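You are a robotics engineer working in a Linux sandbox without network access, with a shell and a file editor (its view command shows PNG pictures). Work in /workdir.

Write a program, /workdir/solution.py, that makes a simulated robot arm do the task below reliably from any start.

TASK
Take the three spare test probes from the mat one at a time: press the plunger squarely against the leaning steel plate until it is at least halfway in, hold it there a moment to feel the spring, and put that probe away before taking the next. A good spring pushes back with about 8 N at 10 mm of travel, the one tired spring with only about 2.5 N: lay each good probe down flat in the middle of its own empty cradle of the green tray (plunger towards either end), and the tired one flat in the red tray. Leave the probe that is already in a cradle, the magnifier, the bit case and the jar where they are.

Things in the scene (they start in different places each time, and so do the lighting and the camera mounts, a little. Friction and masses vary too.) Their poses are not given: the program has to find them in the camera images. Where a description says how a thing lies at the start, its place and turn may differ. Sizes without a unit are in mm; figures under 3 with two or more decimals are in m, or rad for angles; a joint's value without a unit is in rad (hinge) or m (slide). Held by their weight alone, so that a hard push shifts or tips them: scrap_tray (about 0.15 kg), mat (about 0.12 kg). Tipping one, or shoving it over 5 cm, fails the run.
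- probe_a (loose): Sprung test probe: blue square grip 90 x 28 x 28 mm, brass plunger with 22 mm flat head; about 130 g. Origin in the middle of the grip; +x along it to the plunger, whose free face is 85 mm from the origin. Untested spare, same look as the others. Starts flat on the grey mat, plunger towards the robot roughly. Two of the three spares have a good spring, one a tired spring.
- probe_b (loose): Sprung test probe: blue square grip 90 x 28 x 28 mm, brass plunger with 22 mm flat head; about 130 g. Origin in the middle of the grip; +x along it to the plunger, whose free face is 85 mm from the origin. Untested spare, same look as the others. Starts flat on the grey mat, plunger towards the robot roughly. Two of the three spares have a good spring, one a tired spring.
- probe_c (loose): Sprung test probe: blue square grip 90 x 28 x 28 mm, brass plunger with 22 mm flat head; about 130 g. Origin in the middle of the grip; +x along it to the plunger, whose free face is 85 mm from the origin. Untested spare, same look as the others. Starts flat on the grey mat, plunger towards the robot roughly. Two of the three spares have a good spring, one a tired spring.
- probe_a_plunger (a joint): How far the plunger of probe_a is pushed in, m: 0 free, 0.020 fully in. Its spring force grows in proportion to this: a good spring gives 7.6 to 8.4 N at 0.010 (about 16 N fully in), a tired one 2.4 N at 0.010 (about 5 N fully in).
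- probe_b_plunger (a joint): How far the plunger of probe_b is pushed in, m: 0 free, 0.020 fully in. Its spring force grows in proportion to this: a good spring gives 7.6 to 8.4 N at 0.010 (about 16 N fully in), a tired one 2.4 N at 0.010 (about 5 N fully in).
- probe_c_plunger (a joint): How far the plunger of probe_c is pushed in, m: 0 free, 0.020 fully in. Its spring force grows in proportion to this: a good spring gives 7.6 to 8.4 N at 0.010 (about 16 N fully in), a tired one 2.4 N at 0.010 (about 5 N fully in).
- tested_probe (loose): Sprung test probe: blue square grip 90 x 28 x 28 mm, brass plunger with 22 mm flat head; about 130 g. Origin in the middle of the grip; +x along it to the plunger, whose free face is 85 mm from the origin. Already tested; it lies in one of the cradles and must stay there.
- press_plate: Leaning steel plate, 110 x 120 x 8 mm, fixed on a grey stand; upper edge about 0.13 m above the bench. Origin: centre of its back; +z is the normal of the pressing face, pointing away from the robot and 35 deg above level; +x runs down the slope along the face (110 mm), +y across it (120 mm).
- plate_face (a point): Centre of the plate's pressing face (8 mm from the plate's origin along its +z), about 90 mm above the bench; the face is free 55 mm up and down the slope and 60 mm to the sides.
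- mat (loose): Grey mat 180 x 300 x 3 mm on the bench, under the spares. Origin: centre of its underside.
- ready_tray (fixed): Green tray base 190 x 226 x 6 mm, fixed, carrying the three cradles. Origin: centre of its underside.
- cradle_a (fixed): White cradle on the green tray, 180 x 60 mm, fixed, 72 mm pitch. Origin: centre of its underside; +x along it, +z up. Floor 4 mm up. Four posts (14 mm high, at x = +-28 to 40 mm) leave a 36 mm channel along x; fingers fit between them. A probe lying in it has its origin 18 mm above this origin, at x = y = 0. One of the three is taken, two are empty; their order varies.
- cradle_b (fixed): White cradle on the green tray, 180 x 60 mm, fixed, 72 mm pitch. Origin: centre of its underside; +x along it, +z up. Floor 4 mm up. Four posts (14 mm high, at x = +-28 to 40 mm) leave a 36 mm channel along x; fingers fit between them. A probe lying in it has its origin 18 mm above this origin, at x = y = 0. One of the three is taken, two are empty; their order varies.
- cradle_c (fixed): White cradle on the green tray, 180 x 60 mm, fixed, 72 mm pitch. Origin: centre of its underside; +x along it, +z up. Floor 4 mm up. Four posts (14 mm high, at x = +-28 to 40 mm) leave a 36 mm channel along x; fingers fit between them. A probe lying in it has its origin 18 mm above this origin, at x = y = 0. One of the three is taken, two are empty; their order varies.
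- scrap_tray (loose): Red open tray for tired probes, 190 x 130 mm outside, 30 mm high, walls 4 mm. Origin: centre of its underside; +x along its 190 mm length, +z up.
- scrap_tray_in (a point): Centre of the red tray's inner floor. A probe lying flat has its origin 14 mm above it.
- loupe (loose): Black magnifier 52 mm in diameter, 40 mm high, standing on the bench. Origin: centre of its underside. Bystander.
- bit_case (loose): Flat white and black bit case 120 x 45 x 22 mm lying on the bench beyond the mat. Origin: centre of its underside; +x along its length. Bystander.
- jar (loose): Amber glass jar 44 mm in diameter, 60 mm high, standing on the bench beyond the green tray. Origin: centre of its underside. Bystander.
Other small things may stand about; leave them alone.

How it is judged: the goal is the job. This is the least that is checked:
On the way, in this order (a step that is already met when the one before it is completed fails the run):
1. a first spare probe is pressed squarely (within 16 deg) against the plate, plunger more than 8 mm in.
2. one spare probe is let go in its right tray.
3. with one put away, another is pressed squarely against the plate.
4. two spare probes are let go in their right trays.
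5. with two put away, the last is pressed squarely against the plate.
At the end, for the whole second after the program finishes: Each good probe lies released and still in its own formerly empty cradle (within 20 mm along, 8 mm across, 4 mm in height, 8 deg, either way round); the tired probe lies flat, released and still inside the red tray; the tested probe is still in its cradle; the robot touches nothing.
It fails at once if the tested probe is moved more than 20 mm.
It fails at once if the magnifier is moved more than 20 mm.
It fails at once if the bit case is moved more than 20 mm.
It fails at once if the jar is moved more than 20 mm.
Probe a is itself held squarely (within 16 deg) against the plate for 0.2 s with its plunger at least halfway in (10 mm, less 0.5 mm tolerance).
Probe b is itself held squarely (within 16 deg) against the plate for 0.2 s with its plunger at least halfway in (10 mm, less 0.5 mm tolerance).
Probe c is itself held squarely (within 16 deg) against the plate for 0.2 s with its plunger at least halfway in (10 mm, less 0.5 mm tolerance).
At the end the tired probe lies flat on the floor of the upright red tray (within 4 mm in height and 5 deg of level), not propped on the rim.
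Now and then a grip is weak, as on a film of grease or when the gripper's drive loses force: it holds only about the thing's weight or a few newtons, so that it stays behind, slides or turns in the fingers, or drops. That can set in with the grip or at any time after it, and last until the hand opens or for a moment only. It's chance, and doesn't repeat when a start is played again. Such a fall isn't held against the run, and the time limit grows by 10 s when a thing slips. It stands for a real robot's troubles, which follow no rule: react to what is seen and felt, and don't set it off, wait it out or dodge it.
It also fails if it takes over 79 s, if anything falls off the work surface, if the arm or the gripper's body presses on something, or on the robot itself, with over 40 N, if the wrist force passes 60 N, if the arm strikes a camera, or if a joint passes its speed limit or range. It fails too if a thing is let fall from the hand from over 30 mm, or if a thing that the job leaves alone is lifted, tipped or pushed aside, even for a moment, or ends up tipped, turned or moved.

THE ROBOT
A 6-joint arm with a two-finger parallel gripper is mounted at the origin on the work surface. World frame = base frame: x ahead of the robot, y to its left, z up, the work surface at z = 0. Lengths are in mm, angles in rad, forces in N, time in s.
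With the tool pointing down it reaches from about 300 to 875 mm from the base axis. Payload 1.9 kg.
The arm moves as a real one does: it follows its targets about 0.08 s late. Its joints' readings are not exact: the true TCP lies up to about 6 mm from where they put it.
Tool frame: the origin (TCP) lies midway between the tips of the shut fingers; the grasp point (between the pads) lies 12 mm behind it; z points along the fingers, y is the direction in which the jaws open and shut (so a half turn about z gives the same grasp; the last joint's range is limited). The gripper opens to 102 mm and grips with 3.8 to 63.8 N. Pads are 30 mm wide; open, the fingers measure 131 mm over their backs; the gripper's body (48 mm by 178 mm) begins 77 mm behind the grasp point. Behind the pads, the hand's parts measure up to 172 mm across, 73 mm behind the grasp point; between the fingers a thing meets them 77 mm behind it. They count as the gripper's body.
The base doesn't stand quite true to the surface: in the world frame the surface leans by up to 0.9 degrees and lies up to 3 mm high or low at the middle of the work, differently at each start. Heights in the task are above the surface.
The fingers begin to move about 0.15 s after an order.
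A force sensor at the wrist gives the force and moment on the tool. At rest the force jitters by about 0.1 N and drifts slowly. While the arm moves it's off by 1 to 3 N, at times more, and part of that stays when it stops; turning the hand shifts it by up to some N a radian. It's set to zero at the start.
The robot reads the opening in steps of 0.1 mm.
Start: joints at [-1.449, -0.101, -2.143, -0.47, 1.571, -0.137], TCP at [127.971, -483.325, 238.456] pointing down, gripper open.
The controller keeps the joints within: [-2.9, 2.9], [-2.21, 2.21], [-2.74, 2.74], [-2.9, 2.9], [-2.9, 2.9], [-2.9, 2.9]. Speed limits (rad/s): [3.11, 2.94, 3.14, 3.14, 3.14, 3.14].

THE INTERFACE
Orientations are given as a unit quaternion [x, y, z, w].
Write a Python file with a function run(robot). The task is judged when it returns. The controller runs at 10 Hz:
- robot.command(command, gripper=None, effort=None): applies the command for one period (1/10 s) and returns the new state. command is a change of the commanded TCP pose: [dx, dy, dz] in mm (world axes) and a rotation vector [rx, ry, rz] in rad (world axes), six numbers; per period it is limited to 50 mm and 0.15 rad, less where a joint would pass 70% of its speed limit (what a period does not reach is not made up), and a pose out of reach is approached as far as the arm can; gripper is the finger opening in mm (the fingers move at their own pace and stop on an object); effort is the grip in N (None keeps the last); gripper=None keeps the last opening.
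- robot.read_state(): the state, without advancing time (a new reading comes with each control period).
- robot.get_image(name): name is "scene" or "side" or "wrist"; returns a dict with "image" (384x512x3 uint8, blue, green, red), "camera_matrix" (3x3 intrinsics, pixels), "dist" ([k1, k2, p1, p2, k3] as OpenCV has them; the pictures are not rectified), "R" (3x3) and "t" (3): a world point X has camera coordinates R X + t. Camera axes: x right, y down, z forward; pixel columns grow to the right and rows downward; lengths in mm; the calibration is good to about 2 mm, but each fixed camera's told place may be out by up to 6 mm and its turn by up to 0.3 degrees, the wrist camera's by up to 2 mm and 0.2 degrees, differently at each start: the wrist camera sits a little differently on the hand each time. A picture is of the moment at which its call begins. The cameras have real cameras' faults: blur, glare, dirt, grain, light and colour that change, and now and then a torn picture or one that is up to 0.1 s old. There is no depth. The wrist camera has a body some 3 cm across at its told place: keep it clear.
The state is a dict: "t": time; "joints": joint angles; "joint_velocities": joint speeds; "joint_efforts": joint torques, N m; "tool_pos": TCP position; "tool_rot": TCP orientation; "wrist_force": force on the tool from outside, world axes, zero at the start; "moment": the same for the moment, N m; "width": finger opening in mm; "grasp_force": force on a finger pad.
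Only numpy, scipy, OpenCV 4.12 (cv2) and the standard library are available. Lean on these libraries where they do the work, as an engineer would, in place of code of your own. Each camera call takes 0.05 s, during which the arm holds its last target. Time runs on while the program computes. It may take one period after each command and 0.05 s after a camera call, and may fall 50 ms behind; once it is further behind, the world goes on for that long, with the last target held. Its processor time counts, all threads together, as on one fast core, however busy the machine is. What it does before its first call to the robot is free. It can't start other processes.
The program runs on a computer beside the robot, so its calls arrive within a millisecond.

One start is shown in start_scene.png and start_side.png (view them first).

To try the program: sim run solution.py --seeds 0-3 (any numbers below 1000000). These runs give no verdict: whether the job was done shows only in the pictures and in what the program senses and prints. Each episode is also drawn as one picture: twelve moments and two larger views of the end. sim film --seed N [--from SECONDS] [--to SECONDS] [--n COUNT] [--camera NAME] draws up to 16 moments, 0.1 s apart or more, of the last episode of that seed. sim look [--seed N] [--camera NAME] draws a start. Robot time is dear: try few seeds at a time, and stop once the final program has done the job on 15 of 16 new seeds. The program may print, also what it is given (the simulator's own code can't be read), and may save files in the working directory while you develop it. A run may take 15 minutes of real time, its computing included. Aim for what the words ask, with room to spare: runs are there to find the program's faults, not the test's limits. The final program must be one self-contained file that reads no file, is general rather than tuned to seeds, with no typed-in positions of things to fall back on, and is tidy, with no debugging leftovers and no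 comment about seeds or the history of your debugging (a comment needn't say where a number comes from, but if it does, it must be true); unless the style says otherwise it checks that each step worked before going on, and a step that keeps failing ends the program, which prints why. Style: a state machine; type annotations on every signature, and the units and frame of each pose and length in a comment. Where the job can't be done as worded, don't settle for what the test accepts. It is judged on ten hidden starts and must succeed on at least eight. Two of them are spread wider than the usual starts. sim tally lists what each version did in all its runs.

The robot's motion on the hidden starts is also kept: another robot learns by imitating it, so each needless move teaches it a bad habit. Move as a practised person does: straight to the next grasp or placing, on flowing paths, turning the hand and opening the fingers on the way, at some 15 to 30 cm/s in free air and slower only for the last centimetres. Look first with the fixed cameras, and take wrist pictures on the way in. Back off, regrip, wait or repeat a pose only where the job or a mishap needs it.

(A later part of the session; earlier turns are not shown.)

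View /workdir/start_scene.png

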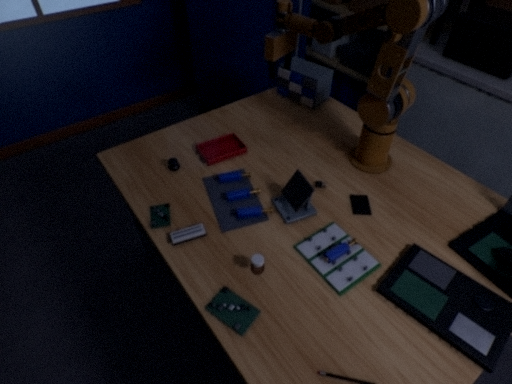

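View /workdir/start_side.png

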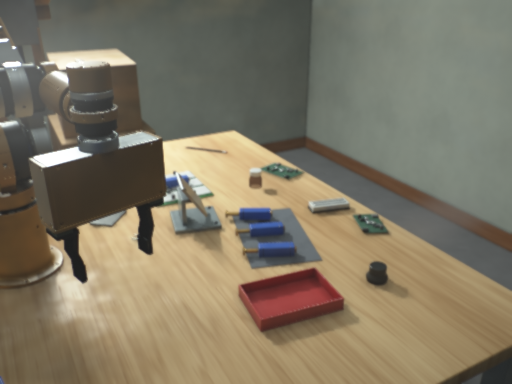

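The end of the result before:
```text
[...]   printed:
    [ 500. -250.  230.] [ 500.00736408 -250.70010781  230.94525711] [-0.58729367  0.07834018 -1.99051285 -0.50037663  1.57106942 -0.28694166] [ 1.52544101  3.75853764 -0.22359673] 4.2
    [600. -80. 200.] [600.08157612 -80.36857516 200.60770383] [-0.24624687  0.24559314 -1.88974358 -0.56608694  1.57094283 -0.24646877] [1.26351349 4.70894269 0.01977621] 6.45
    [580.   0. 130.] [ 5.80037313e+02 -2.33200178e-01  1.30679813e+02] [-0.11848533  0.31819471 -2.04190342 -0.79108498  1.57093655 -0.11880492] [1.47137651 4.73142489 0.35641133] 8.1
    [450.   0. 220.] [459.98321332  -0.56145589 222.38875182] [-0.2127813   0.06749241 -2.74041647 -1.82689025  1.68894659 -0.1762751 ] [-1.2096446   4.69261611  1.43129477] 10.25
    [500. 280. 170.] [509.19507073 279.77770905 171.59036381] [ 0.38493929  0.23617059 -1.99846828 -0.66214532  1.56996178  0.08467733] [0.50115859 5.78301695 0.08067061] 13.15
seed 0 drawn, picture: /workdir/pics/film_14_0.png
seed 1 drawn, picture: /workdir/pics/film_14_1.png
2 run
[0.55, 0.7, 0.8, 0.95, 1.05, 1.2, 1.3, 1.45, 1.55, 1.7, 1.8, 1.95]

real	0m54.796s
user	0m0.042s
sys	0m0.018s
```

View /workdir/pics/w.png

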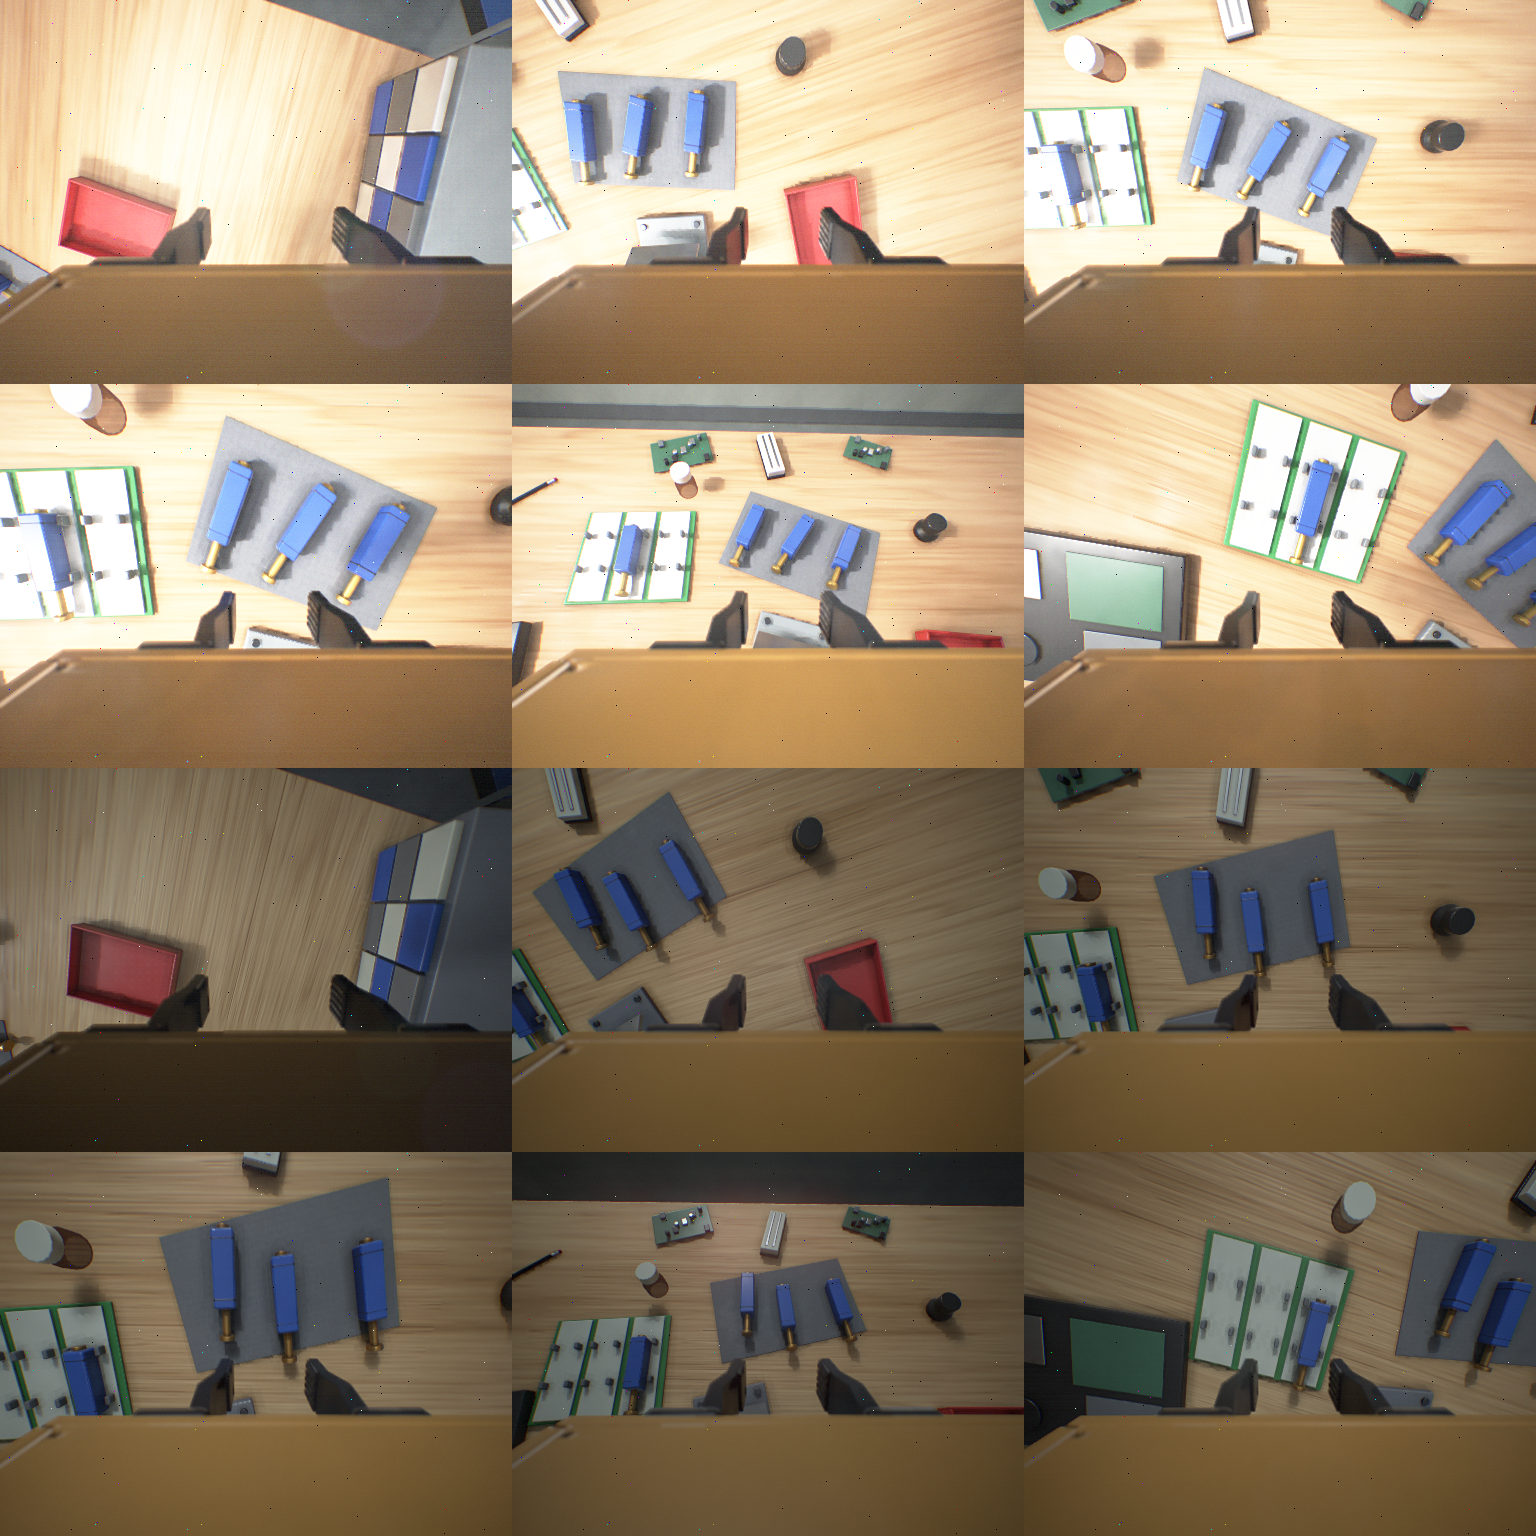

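```bash
cd /workdir; cat > dev/kin.py <<'E'
import pickle,numpy as np
from scipy.spatial.transform import Rotation as Ro
from scipy.optimize import least_squares
np.set_printoptions(precision=3,suppress=True,linewidth=150)
L=[x[0] for k in range(2) for x in pickle.load(open(f'data/s{k}.pkl','rb'))['log']]
q=np.array([s['joints'] for s in L]);P=np.array([s['tool_pos'] for s in L]);R=Ro.from_quat([s['tool_rot'] for s in L])
def rots(q,s5):
    e=lambda a,v:Ro.from_euler(a,v[:,None])
    R1=e('z',q[:,0]);R2=R1*e('y',q[:,1]);R3=R2*e('y',-q[:,2]);R4=R3*e('y',q[:,3])
    R5=R4*e('z',s5*(q[:,4]-np.pi/2))
    return R1,R2,R3,R4,R5
for s5 in (1,-1):
    R1,R2,R3,R4,R5=rots(q,s5)
    R6=R5*Ro.from_euler('x',q[:,5:6])
    c=(R6.inv()*R); print(s5,np.ptp(c.as_matrix(),axis=0).max(),c[0].as_matrix())
    A=np.concatenate([x.as_matrix() for x in (R1,R2,R3,R4,R5)],axis=2).reshape(-1,15)
    x=np.linalg.lstsq(A,P.ravel(),rcond=1e-5)[0];print(x.reshape(5,3),np.abs(A@x-P.ravel()).max())
d=pickle.load(open('data/s0.pkl','rb'))
for s,im in d['log'][:60]:
    if im is not None:
        Rt=Ro.from_quat(s['tool_rot']);C=-im['R'].T@im['t']
        print(s['t'],s['tool_pos'],Rt.inv().apply(C-s['tool_pos']),s['wrist_force'],s['width'])
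E
python3 dev/kin.py; python3 - <<'E'
import pickle,cv2,numpy as np
rows=[];tops=[]
for k in range(12):
    d=pickle.load(open(f'data/g{k}.pkl','rb'))
    o=[]
    for n in ('scene','side'):
        c=d[n][0];im=np.mean([x['image'] for x in d[n]],0)
        uv=cv2.projectPoints(np.array([[380.,0,60]]),cv2.Rodrigues(c['R'])[0],c['t'],c['camera_matrix'],np.array(c['dist']))[0].ravel().astype(int)
        cr=im[uv[1]-48:uv[1]+48,uv[0]-48:uv[0]+48];cr=cr*230/np.percentile(cr,98)
        o.append(cv2.resize(np.clip(cr,0,255).astype('u1'),None,fx=3,fy=3,interpolation=cv2.INTER_CUBIC))
        if n=='scene':
            X,Y=np.meshgrid(np.arange(200,900,2.),np.arange(500,-500,-2.))
            uv=cv2.projectPoints(np.c_[X.ravel(),Y.ravel(),0*X.ravel()+10],cv2.Rodrigues(c['R'])[0],c['t'],c['camera_matrix'],np.array(c['dist']))[0].reshape(X.shape+(2,)).astype('f4')
            t=cv2.remap(im,uv,None,cv2.INTER_LINEAR);t=np.clip(t*230/np.percentile(t,98),0,255).astype('u1');t[::50,::5]=255;t[::5,::50]=255;tops.append(t)
    rows.append(np.hstack(o))
cv2.imwrite('pics/p.png',np.vstack([np.hstack(rows[i*3:i*3+3]) for i in range(4)]))
cv2.imwrite('pics/t.png',np.vstack([np.hstack(tops[i*4:i*4+4]) for i in range(3)]))
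E
```

View /workdir/pics/p.png

View /workdir/pics/t.png

```text
1 9.992007221626409e-16 [[ 0. -0.  1.]
 [ 0. -1. -0.]
 [ 1.  0. -0.]]
[[ -0.     17.075 287.03 ]
 [ -0.     17.075 356.08 ]
 [ -0.     17.075 359.13 ]
 [ -0.     17.075 105.61 ]
 [240.     -0.    105.61 ]] 6.821210263296962e-13
-1 0.28860537026705996 [[ 0. -0.  1.]
 [-0. -1. -0.]
 [ 1.  0. -0.]]
[[  -2.187   21.848  287.57 ]
 [  -0.54    21.848  356.103]
 [  -0.37    21.848  360.   ]
 [ 479.405   21.848  106.505]
 [-238.947  -19.09   106.505]] 0.7127341470592228
0.55 [ 128.084 -483.148  238.457] [  69.554  -12.687 -170.679] [-0.277 -0.163 -0.291] 102.01599999999999
0.8 [ 135.497 -478.714  238.515] [  69.552  -12.681 -170.678] [-0.922  0.073 -0.208] 63.488
1.05 [ 154.412 -466.926  237.965] [  69.551  -12.681 -170.677] [-1.043 -0.097 -0.081] 60.032
1.3 [ 181.828 -449.833  237.381] [  69.552  -12.684 -170.679] [-2.138 -0.268 -0.294] 60.032
1.55 [ 215.831 -428.522  236.632] [  70.745    2.666 -171.233] [-2.053  0.281 -0.026] 60.032
1.8 [ 254.641 -403.799  235.595] [  69.552  -12.686 -170.676] [-2.963  0.065 -0.418] 60.032
2.05 [ 296.17  -377.019  234.308] [  69.552  -12.679 -170.676] [-2.344 -0.255 -0.042] 60.032
2.3 [ 338.96  -350.587  233.64 ] [  69.552  -12.685 -170.682] [-3.898  0.174  0.505] 60.032
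2.55 [ 380.495 -324.78   232.846] [  69.553  -12.683 -170.683] [-4.418 -0.877  0.021] 60.032
2.8 [ 418.784 -301.013  232.085] [  69.553  -12.688 -170.682] [-4.219 -1.164 -0.583] 60.032
3.05 [ 451.948 -280.508  231.51 ] [  66.418   -6.993 -170.389] [-5.065 -1.935  0.661] 60.032
3.3 [ 477.931 -264.296  230.94 ] [  69.552  -12.682 -170.682] [-5.349 -1.837 -0.15 ] 60.032
3.55 [ 494.649 -253.776  230.489] [  69.551  -12.687 -170.68 ] [-5.328 -1.958 -0.301] 60.032
3.8 [ 499.98  -250.408  230.339] [  69.551  -12.683 -170.679] [-5.579 -1.802 -0.147] 60.032
4.05 [ 500.07  -250.432  230.446] [  69.553  -12.68  -170.683] [-5.717 -1.941 -0.313] 60.032
4.45 [ 500.268 -249.659  230.047] [  69.436  -12.089 -170.809] [-5.68  -2.018 -0.243] 60.032
4.7 [ 507.746 -236.912  227.785] [  69.553  -12.68  -170.684] [-6.246 -2.891  0.328] 60.032
4.95 [ 525.105 -207.961  222.989] [  69.551  -12.682 -170.684] [-5.856 -2.54   0.097] 60.032
5.2 [ 546.95  -171.089  216.663] [  69.552  -12.683 -170.677] [-6.254 -3.649 -0.506] 60.032
5.45 [ 569.361 -133.057  209.966] [  69.552  -12.687 -170.681] [-6.715 -3.083  0.475] 60.032
5.7 [ 588.121 -101.151  204.259] [  69.549  -12.681 -170.673] [-6.458 -3.343  0.481] 60.032
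5.95 [598.611 -82.658 200.573] [  69.551  -12.682 -170.683] [-5.902 -3.105  0.194] 60.032
6.2 [600.039 -80.044 200.006] [  69.552  -12.682 -170.68 ] [-6.66  -3.105 -0.135] 60.032
6.45 [600.042 -80.052 200.014] [  69.551  -12.687 -170.677] [-6.717 -3.142 -0.138] 60.032
6.85 [599.697 -76.294 197.42 ] [  69.552  -12.684 -170.684] [-5.868 -4.103  1.204] 60.032
7.1 [593.574 -52.156 176.172] [  69.552  -12.68  -170.677] [-6.303 -3.283  0.858] 60.032
7.35 [586.478 -22.997 150.969] [  69.553  -12.685 -170.682] [-6.004 -3.354  0.717] 60.032
7.6 [581.071  -2.968 132.995] [  69.552  -12.683 -170.678] [-6.584 -2.843 -0.486] 60.032
7.85 [579.907   0.244 129.744] [  69.552  -12.684 -170.684] [-6.484 -3.207 -0.104] 60.032
8.1 [579.998   0.107 130.083] [  69.551  -12.685 -170.676] [-6.291 -2.95   0.083] 60.032
```

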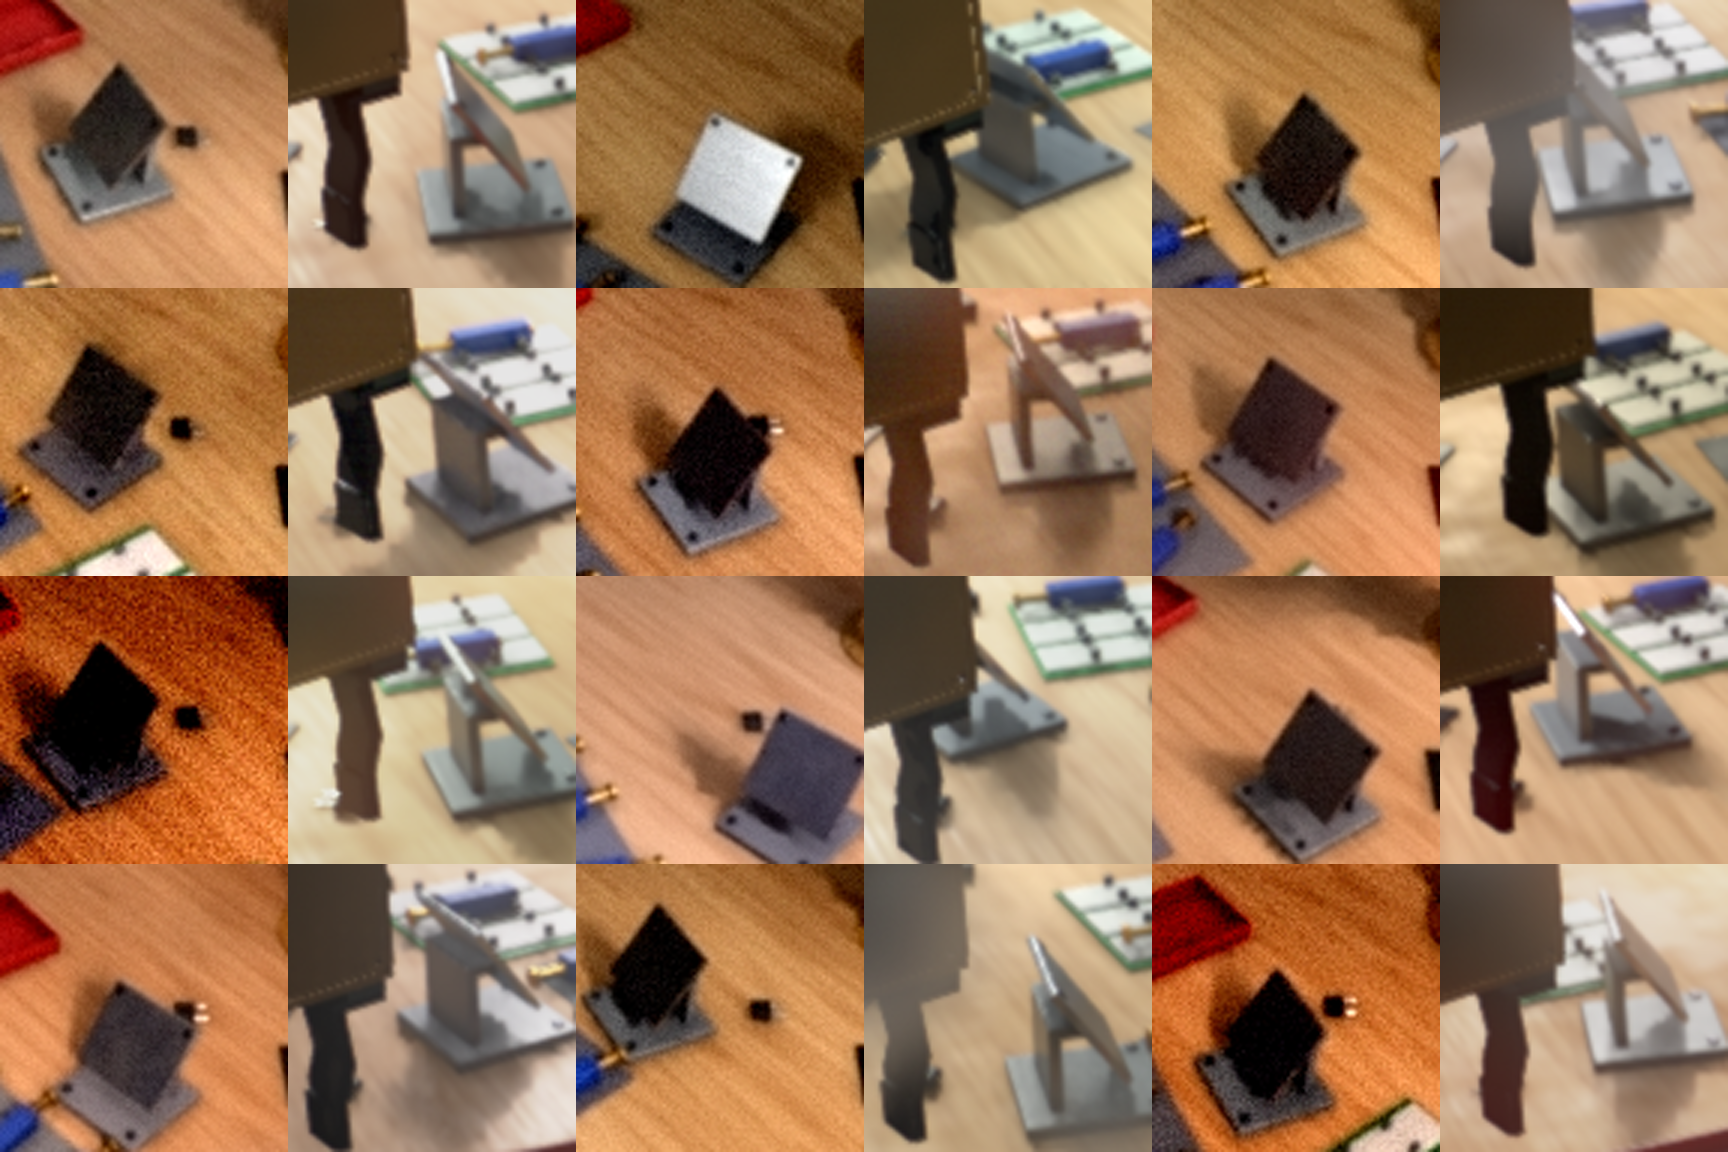

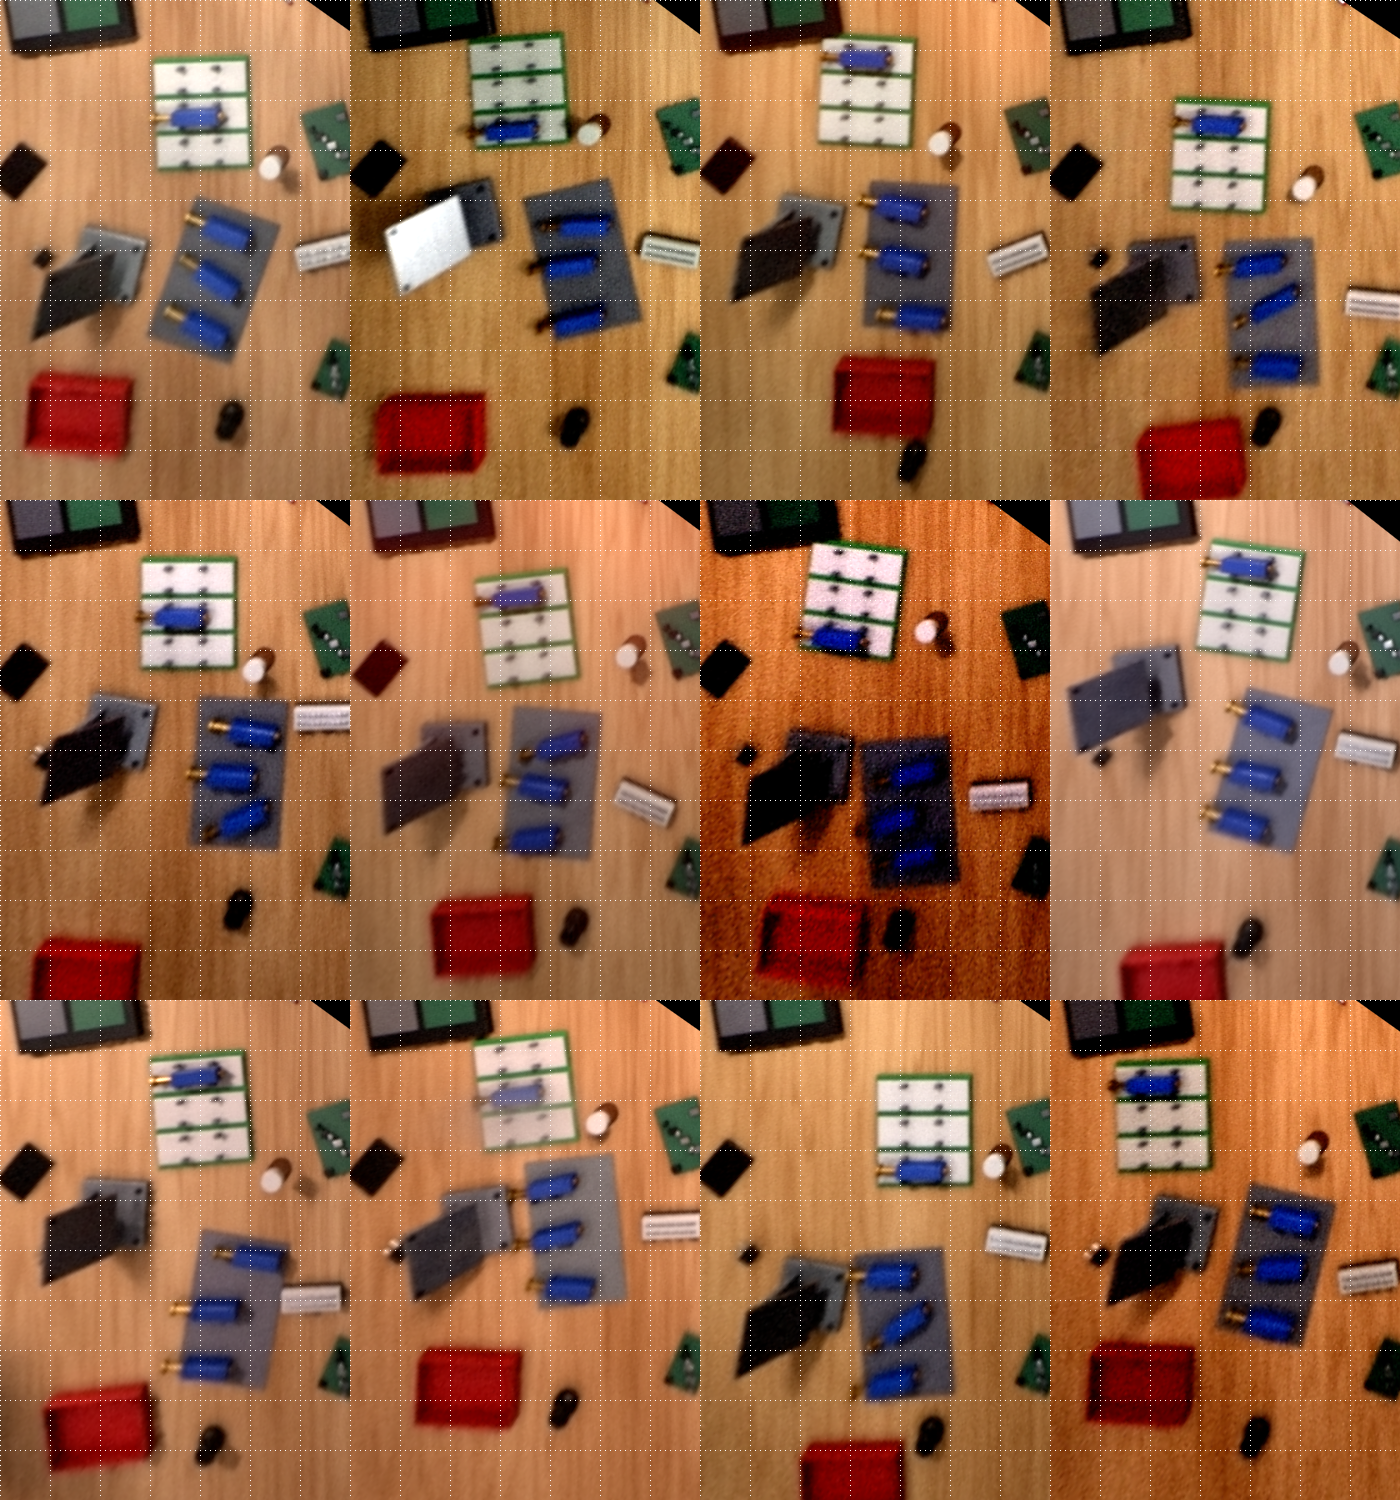

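```bash
cd /workdir; python3 - <<'E'
import pickle,cv2,numpy as np
np.set_printoptions(precision=1,suppress=True)
d=pickle.load(open('data/s0.pkl','rb'))
def back(c,uv,z):
    r=c['R'].T@np.r_[cv2.undistortPoints(np.array([[uv]],float),c['camera_matrix'],np.array(c['dist'])).ravel(),1];C=-c['R'].T@c['t'];return C+r*(z-C[2])/r[2]
for i in range(4):
  c=d['stops'][i][1]['wrist'];im=c['image'].astype(float)
  m=((im[...,0]-im[...,2])/(im.sum(2)+10)>.12).astype('u1')
  n,l,st,ce=cv2.connectedComponentsWithStats(m)
  for k in range(1,n):
    if st[k,4]>300:
        P=np.array([back(c,(x,y),24) for y,x in np.argwhere(l==k)[::5]])[:,:2];w,v=np.linalg.eigh(np.cov(P.T));print(i,P.mean(0),np.degrees(np.arctan(v[1,1]/v[0,1])))
c=d['stops'][0][1]['wrist'];print(back(c,(126,217),10),back(c,(194,213),10))
E
```

```text
0 [ 623.7 -148.9] -27.28006352792898
0 [647.3 -54.9] -34.85632328735262
0 [670.8  38.8] -17.20633183837232
1 [666.   43.2] -21.661939629610433
1 [645.2 -50.9] -33.23939814315037
1 [ 621.7 -145.3] -26.17648076141196
1 [611.6 274.2] 1.2112495750158487
2 [666.1  44.1] -20.32030443147739
2 [645.4 -51. ] -33.621793489706484
2 [ 622.2 -144.1] -28.20749652406238
2 [615.1 272.2] 1.5419493811438336
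3 [660.6  45.3] -18.179884369576865
3 [640.5 -48.6] -31.261483676220806
3 [615.5 285.9] 1.9422984121250992
3 [ 615.7 -143.5] -27.110460001069676
[505.6  20.3  10. ] [ 473.9 -106.9   10. ]
```

```bash
cd /workdir; cat > dev/exp.py <<'E'
import pickle, numpy as np
from scipy.spatial.transform import Rotation as Ro
np.set_printoptions(precision=2,suppress=True,linewidth=160)
def fr(p): return Ro.from_euler('ZY',[p[3],-p[4]])
def rot(p): return fr(p)*Ro.from_euler('x',np.pi)
def tcp(p): return p[:3]+fr(p).apply([0,0,-12])
def run(robot):
    s=robot.read_state(); log=[]; pics=[]
    cur=np.r_[s['tool_pos']+[0,0,12],-1.312,0]
    def step(p,**k):
        nonlocal cur
        s=robot.command(np.r_[tcp(p)-tcp(cur),(rot(p)*rot(cur).inv()).as_rotvec()],**k);cur=p.copy();log.append(s);return s
    def go(p,**k):
        p=np.array(p,float);a=cur.copy();n=int(max(np.linalg.norm(p[:3]-a[:3])/16,np.abs(p[3:]-a[3:]).max()/.06))+4
        for u in np.linspace(0,1,n+1)[1:]: step(a+(p-a)*u*u*(3-2*u),**k)
        for _ in range(2): step(p)
    def pic(): pics.append((robot.read_state(),{n:robot.get_image(n) for n in ('wrist','scene','side')}))
    def pr(s,tag=''): print(tag,round(s['t'],2),s['tool_pos'],s['wrist_force'],s['moment'],round(s['width'],1),round(s['grasp_force'],1))
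    T=-.26
    go([400,-280,220,-.6,T],gripper=56);pic()
    go([470,-130,190,-.3,T]);pic()
    go([500,-40,170,-.24,-.45]);pic()
    go([622,-144,90,-.47,T]);pic()
    go([622,-144,23,-.47,T]);pic()
    for i in range(7): pr(step(cur,gripper=0,effort=40),'close')
    pic()
    go([622,-144,80,-.47,T]);pic();pr(log[-1])
    n=np.array([np.cos(-.244)*.819,np.sin(-.244)*.819,.574]);c=np.array([425,-27,90+6.])
    go(np.r_[c+n*115,-.244,.611+T]);pic();print(log[-1]['joints'])
    f0=log[-1]['wrist_force']
    for i in range(40):
        s=step(cur-np.r_[n*2,0,0]);f=(s['wrist_force']-f0);print(round((s['tool_pos']-tcp(np.r_[c,cur[3:]]))@n,2),round(f@n,2),f,s['moment'],s['grasp_force'])
        if f@n>20:break
    for i in range(5):
        s=step(cur);f=(s['wrist_force']-f0);print('h',round((s['tool_pos']-tcp(np.r_[c,cur[3:]]))@n,2),round(f@n,2),f)
    pic()
    for i in range(12):
        s=step(cur+np.r_[n*3,0,0]);f=(s['wrist_force']-f0);print(round((s['tool_pos']-tcp(np.r_[c,cur[3:]]))@n,2),round(f@n,2),f)
    go([622,-144,70,-.47,T]);pic();go([622,-144,30,-.47,T]);f0=log[-1]['wrist_force']
    for i in range(14):
        s=step(cur-[0,0,1,0,0]);print(cur[2],s['tool_pos'],s['wrist_force']-f0)
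        if (s['wrist_force']-f0)[2]>12:break
    for i in range(3): s=step(cur);print(cur[2],s['tool_pos'],s['wrist_force']-f0)
    for i in range(5): pr(step(cur,gripper=46),'open')
    go([622,-144,100,-.47,T]);go([580,200,110,0,T]);pic()
    pickle.dump((log,pics),open('/workdir/data/e0.pkl','wb'))
E
sim run dev/exp.py --seeds 0; python3 - <<'E'
import pickle,cv2,numpy as np
log,pics=pickle.load(open('data/e0.pkl','rb'))
ims=[cv2.resize(p[1]['wrist']['image'][:280,60:460],None,fx=1.5,fy=1.5,interpolation=cv2.INTER_CUBIC) for p in pics]+[cv2.resize(pics[8][1]['side']['image'][30:310,:400],None,fx=1.5,fy=1.5)]
cv2.imwrite('pics/w.png',np.vstack([np.hstack(ims[i*3:i*3+3]) for i in range(4)]))
E
```

View /workdir/pics/w.png

```text
seed 0: ran (27.25 s)
  peaks (forces smoothed over 0.04 s; joint_speed as a share of its limit): {'wrist_N': 27.73, 'joint_speed': 0.36}
  printed:
    close 9.05 [ 619.33 -142.82   11.74] [-4.87 -1.19  1.35] [-0.12 -0.03  0.05] 56.1 0.0
    close 9.15 [ 619.34 -142.82   11.73] [-4.88 -1.14  1.41] [-0.13 -0.03  0.05] 49.5 0.0
    close 9.25 [ 619.36 -142.78   11.75] [-4.91 -0.91  2.31] [-0.15 -0.    0.07] 27.9 39.8
    close 9.35 [ 619.36 -142.81   11.75] [-4.76 -1.19  2.25] [-0.09 -0.01  0.05] 27.9 39.8
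    close 9.45 [ 619.36 -142.81   11.76] [-4.84 -1.15  2.17] [-0.11 -0.01  0.05] 27.9 39.8
    close 9.55 [ 619.36 -142.81   11.76] [-4.87 -1.12  2.32] [-0.11 -0.01  0.05] 27.9 39.8
    close 9.65 [ 619.36 -142.81   11.76] [-4.93 -1.28  2.37] [-0.11 -0.01  0.05] 27.9 39.8
     10.7 [ 619.43 -142.83   68.98] [-4.55 -1.09  0.45] [-0.15 -0.1   0.04] 27.9 39.8
    [-0.23  0.26 -2.46 -1.5   1.56  0.02]
    115.48 0.48 [ 0.53 -0.05  0.09] [ 0.01  0.53 -0.  ] 39.80818212032318
    113.61 0.17 [0.27 0.28 0.02] [0.02 0.55 0.  ] 39.80865240097046
    110.88 0.13 [ 0.26  0.07 -0.1 ] [ 0.02  0.56 -0.  ] 39.808167815208435
    108.7 0.39 [ 0.45 -0.28 -0.03] [ 0.02  0.55 -0.  ] 39.808507561683655
    106.7 0.2 [ 0.45  0.19 -0.21] [ 0.02  0.55 -0.01] 39.80848252773285
    104.7 0.38 [0.33 0.02 0.22] [ 0.02  0.55 -0.  ] 39.808562994003296
    102.69 0.12 [ 0.37 -0.32 -0.41] [ 0.01  0.56 -0.  ] 39.808414578437805
    100.68 0.08 [ 0.11 -0.05 -0.03] [ 0.02  0.57 -0.  ] 39.808605909347534
    98.66 -0.04 [ 0.04  0.15 -0.08] [0.02 0.56 0.  ] 39.80866491794586
    96.65 0.03 [ 0.15 -0.03 -0.16] [ 0.02  0.55 -0.  ] 39.80836629867554
    94.64 0.23 [ 0.36 -0.11 -0.13] [ 0.02  0.55 -0.01] 39.80851471424103
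    92.64 0.27 [ 0.17 -0.28  0.14] [ 0.01  0.55 -0.  ] 39.80837881565094
    90.64 0.13 [ 0.04 -0.01  0.16] [0.02 0.55 0.  ] 39.80828404426575
    88.64 0.26 [0.21 0.27 0.26] [ 0.02  0.56 -0.  ] 39.80842888355255
    86.64 0.22 [0.05 0.22 0.39] [ 0.02  0.56 -0.  ] 39.808595180511475
    84.63 0.23 [ 0.33  0.11 -0.02] [ 0.01  0.56 -0.  ] 39.80859875679016
    82.64 0.22 [0.29 0.18 0.06] [ 0.02  0.56 -0.  ] 39.80859160423279
    80.64 0.37 [ 0.48 -0.32 -0.13] [ 0.02  0.55 -0.01] 39.80827510356903
    78.64 0.31 [0.33 0.17 0.14] [ 0.02  0.55 -0.01] 39.80857729911804
    76.87 1.37 [ 1.17 -0.22  0.68] [-0.06  0.33 -0.02] 39.80847895145416
    75.28 2.62 [ 2.2  -0.78  1.24] [-0.15  0.1  -0.02] 39.80804264545441
    73.54 3.9 [ 3.11 -1.22  2.08] [-0.24 -0.15 -0.03] 39.807806611061096
    71.72 5.11 [ 3.95 -1.8   2.81] [-0.35 -0.4  -0.04] 39.808616638183594
    69.85 6.48 [ 5.   -2.19  3.61] [-0.46 -0.66 -0.05] 39.8098486661911
    68.12 8.06 [ 6.19 -2.24  4.71] [-0.56 -0.91 -0.07] 39.809889793395996
    66.6 9.11 [ 7.04 -3.08  5.06] [-0.63 -1.15 -0.07] 39.80916917324066
    65.05 10.31 [ 8.25 -3.33  5.4 ] [-0.71 -1.41 -0.08] 39.808754324913025
    63.5 11.51 [ 9.25 -3.66  5.97] [-0.79 -1.64 -0.08] 39.8081248998642
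    61.94 12.76 [10.4  -4.13  6.41] [-0.87 -1.89 -0.09] 39.80776011943817
    60.39 14.08 [11.57 -4.65  6.92] [-0.95 -2.15 -0.1 ] 39.80694115161896
    58.82 15.18 [12.69 -4.48  7.33] [-1.01 -2.42 -0.1 ] 39.80662286281586
    58.08 19.94 [17.2  -5.26  9.12] [-1.22 -3.47 -0.1 ] 39.80242431163788
    58.05 25.36 [22.31 -6.56 11.02] [-1.5  -4.66 -0.1 ] 39.802125692367554
    h 57.99 28.6 [24.61 -7.05 13.32]
    h 58.0 28.17 [24.14 -6.85 13.29]
    h 57.99 27.9 [23.94 -6.96 13.06]
    h 58.0 27.94 [24.02 -7.02 13.01]
    h 57.99 27.8 [23.81 -6.97 13.06]
    58.0 26.68 [22.66 -6.64 12.82]
    58.06 16.68 [13.07 -4.34  9.47]
    59.26 14.52 [11.16 -4.03  8.46]
    61.73 12.69 [ 9.67 -3.8   7.4 ]
    64.05 11.08 [ 8.2  -2.96  6.94]
    66.34 8.94 [ 6.58 -2.09  5.76]
    68.64 7.05 [ 5.18 -1.68  4.54]
    70.92 5.49 [ 4.22 -1.42  3.24]
    73.12 3.63 [ 2.69 -1.15  2.19]
    75.71 1.61 [ 1.49 -0.51  0.57]
    78.41 -0.43 [-0.02  0.08 -0.68]
    81.65 -0.29 [-0.13  0.15 -0.27]
    29.0 [ 619.33 -142.67   18.38] [ 0.33  0.02 -0.15]
    28.0 [ 619.75 -142.82   18.37] [0.54 0.01 0.16]
    27.0 [ 619.72 -142.81   17.23] [ 0.39  0.2  -0.2 ]
    26.0 [ 619.55 -142.75   15.75] [0.14 0.09 0.11]
    25.0 [ 619.49 -142.76   14.53] [ 0.18  0.12 -0.12]
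    24.0 [ 619.46 -142.87   13.49] [-0.08  0.08  0.15]
    23.0 [ 619.35 -142.85   12.4 ] [0.14 0.29 0.25]
    22.0 [ 619.66 -142.95   11.72] [-2.51  1.23 10.39]
    21.0 [ 620.28 -143.16   11.69] [-3.73  1.99 15.61]
    21.0 [ 620.76 -143.33   11.66] [-4.11  2.16 18.34]
    21.0 [ 620.79 -143.34   11.67] [-4.49  2.1  18.12]
    21.0 [ 620.79 -143.34   11.66] [-4.28  1.96 18.3 ]
    open 21.7 [ 620.78 -143.34   11.66] [-9.48  0.81 18.47] [0.75 1.88 0.09] 27.9 39.9
    open 21.8 [ 620.42 -143.22   11.1 ] [-4.58 -0.87  2.34] [-0.1  -0.04  0.05] 34.3 0.0
    open 21.9 [ 619.86 -143.03    9.95] [-4.85 -0.96  1.7 ] [-0.11 -0.04  0.05] 44.5 0.0
    open 22.0 [ 619.61 -142.94    9.57] [-4.96 -0.9   1.8 ] [-0.12 -0.03  0.06] 45.8 0.0
    open 22.1 [ 619.47 -142.89    9.5 ] [-4.9  -1.    1.85] [-0.12 -0.03  0.05] 46.0 0.0
seed 0 drawn, picture: /workdir/pics/film_15_0.png
1 run
```

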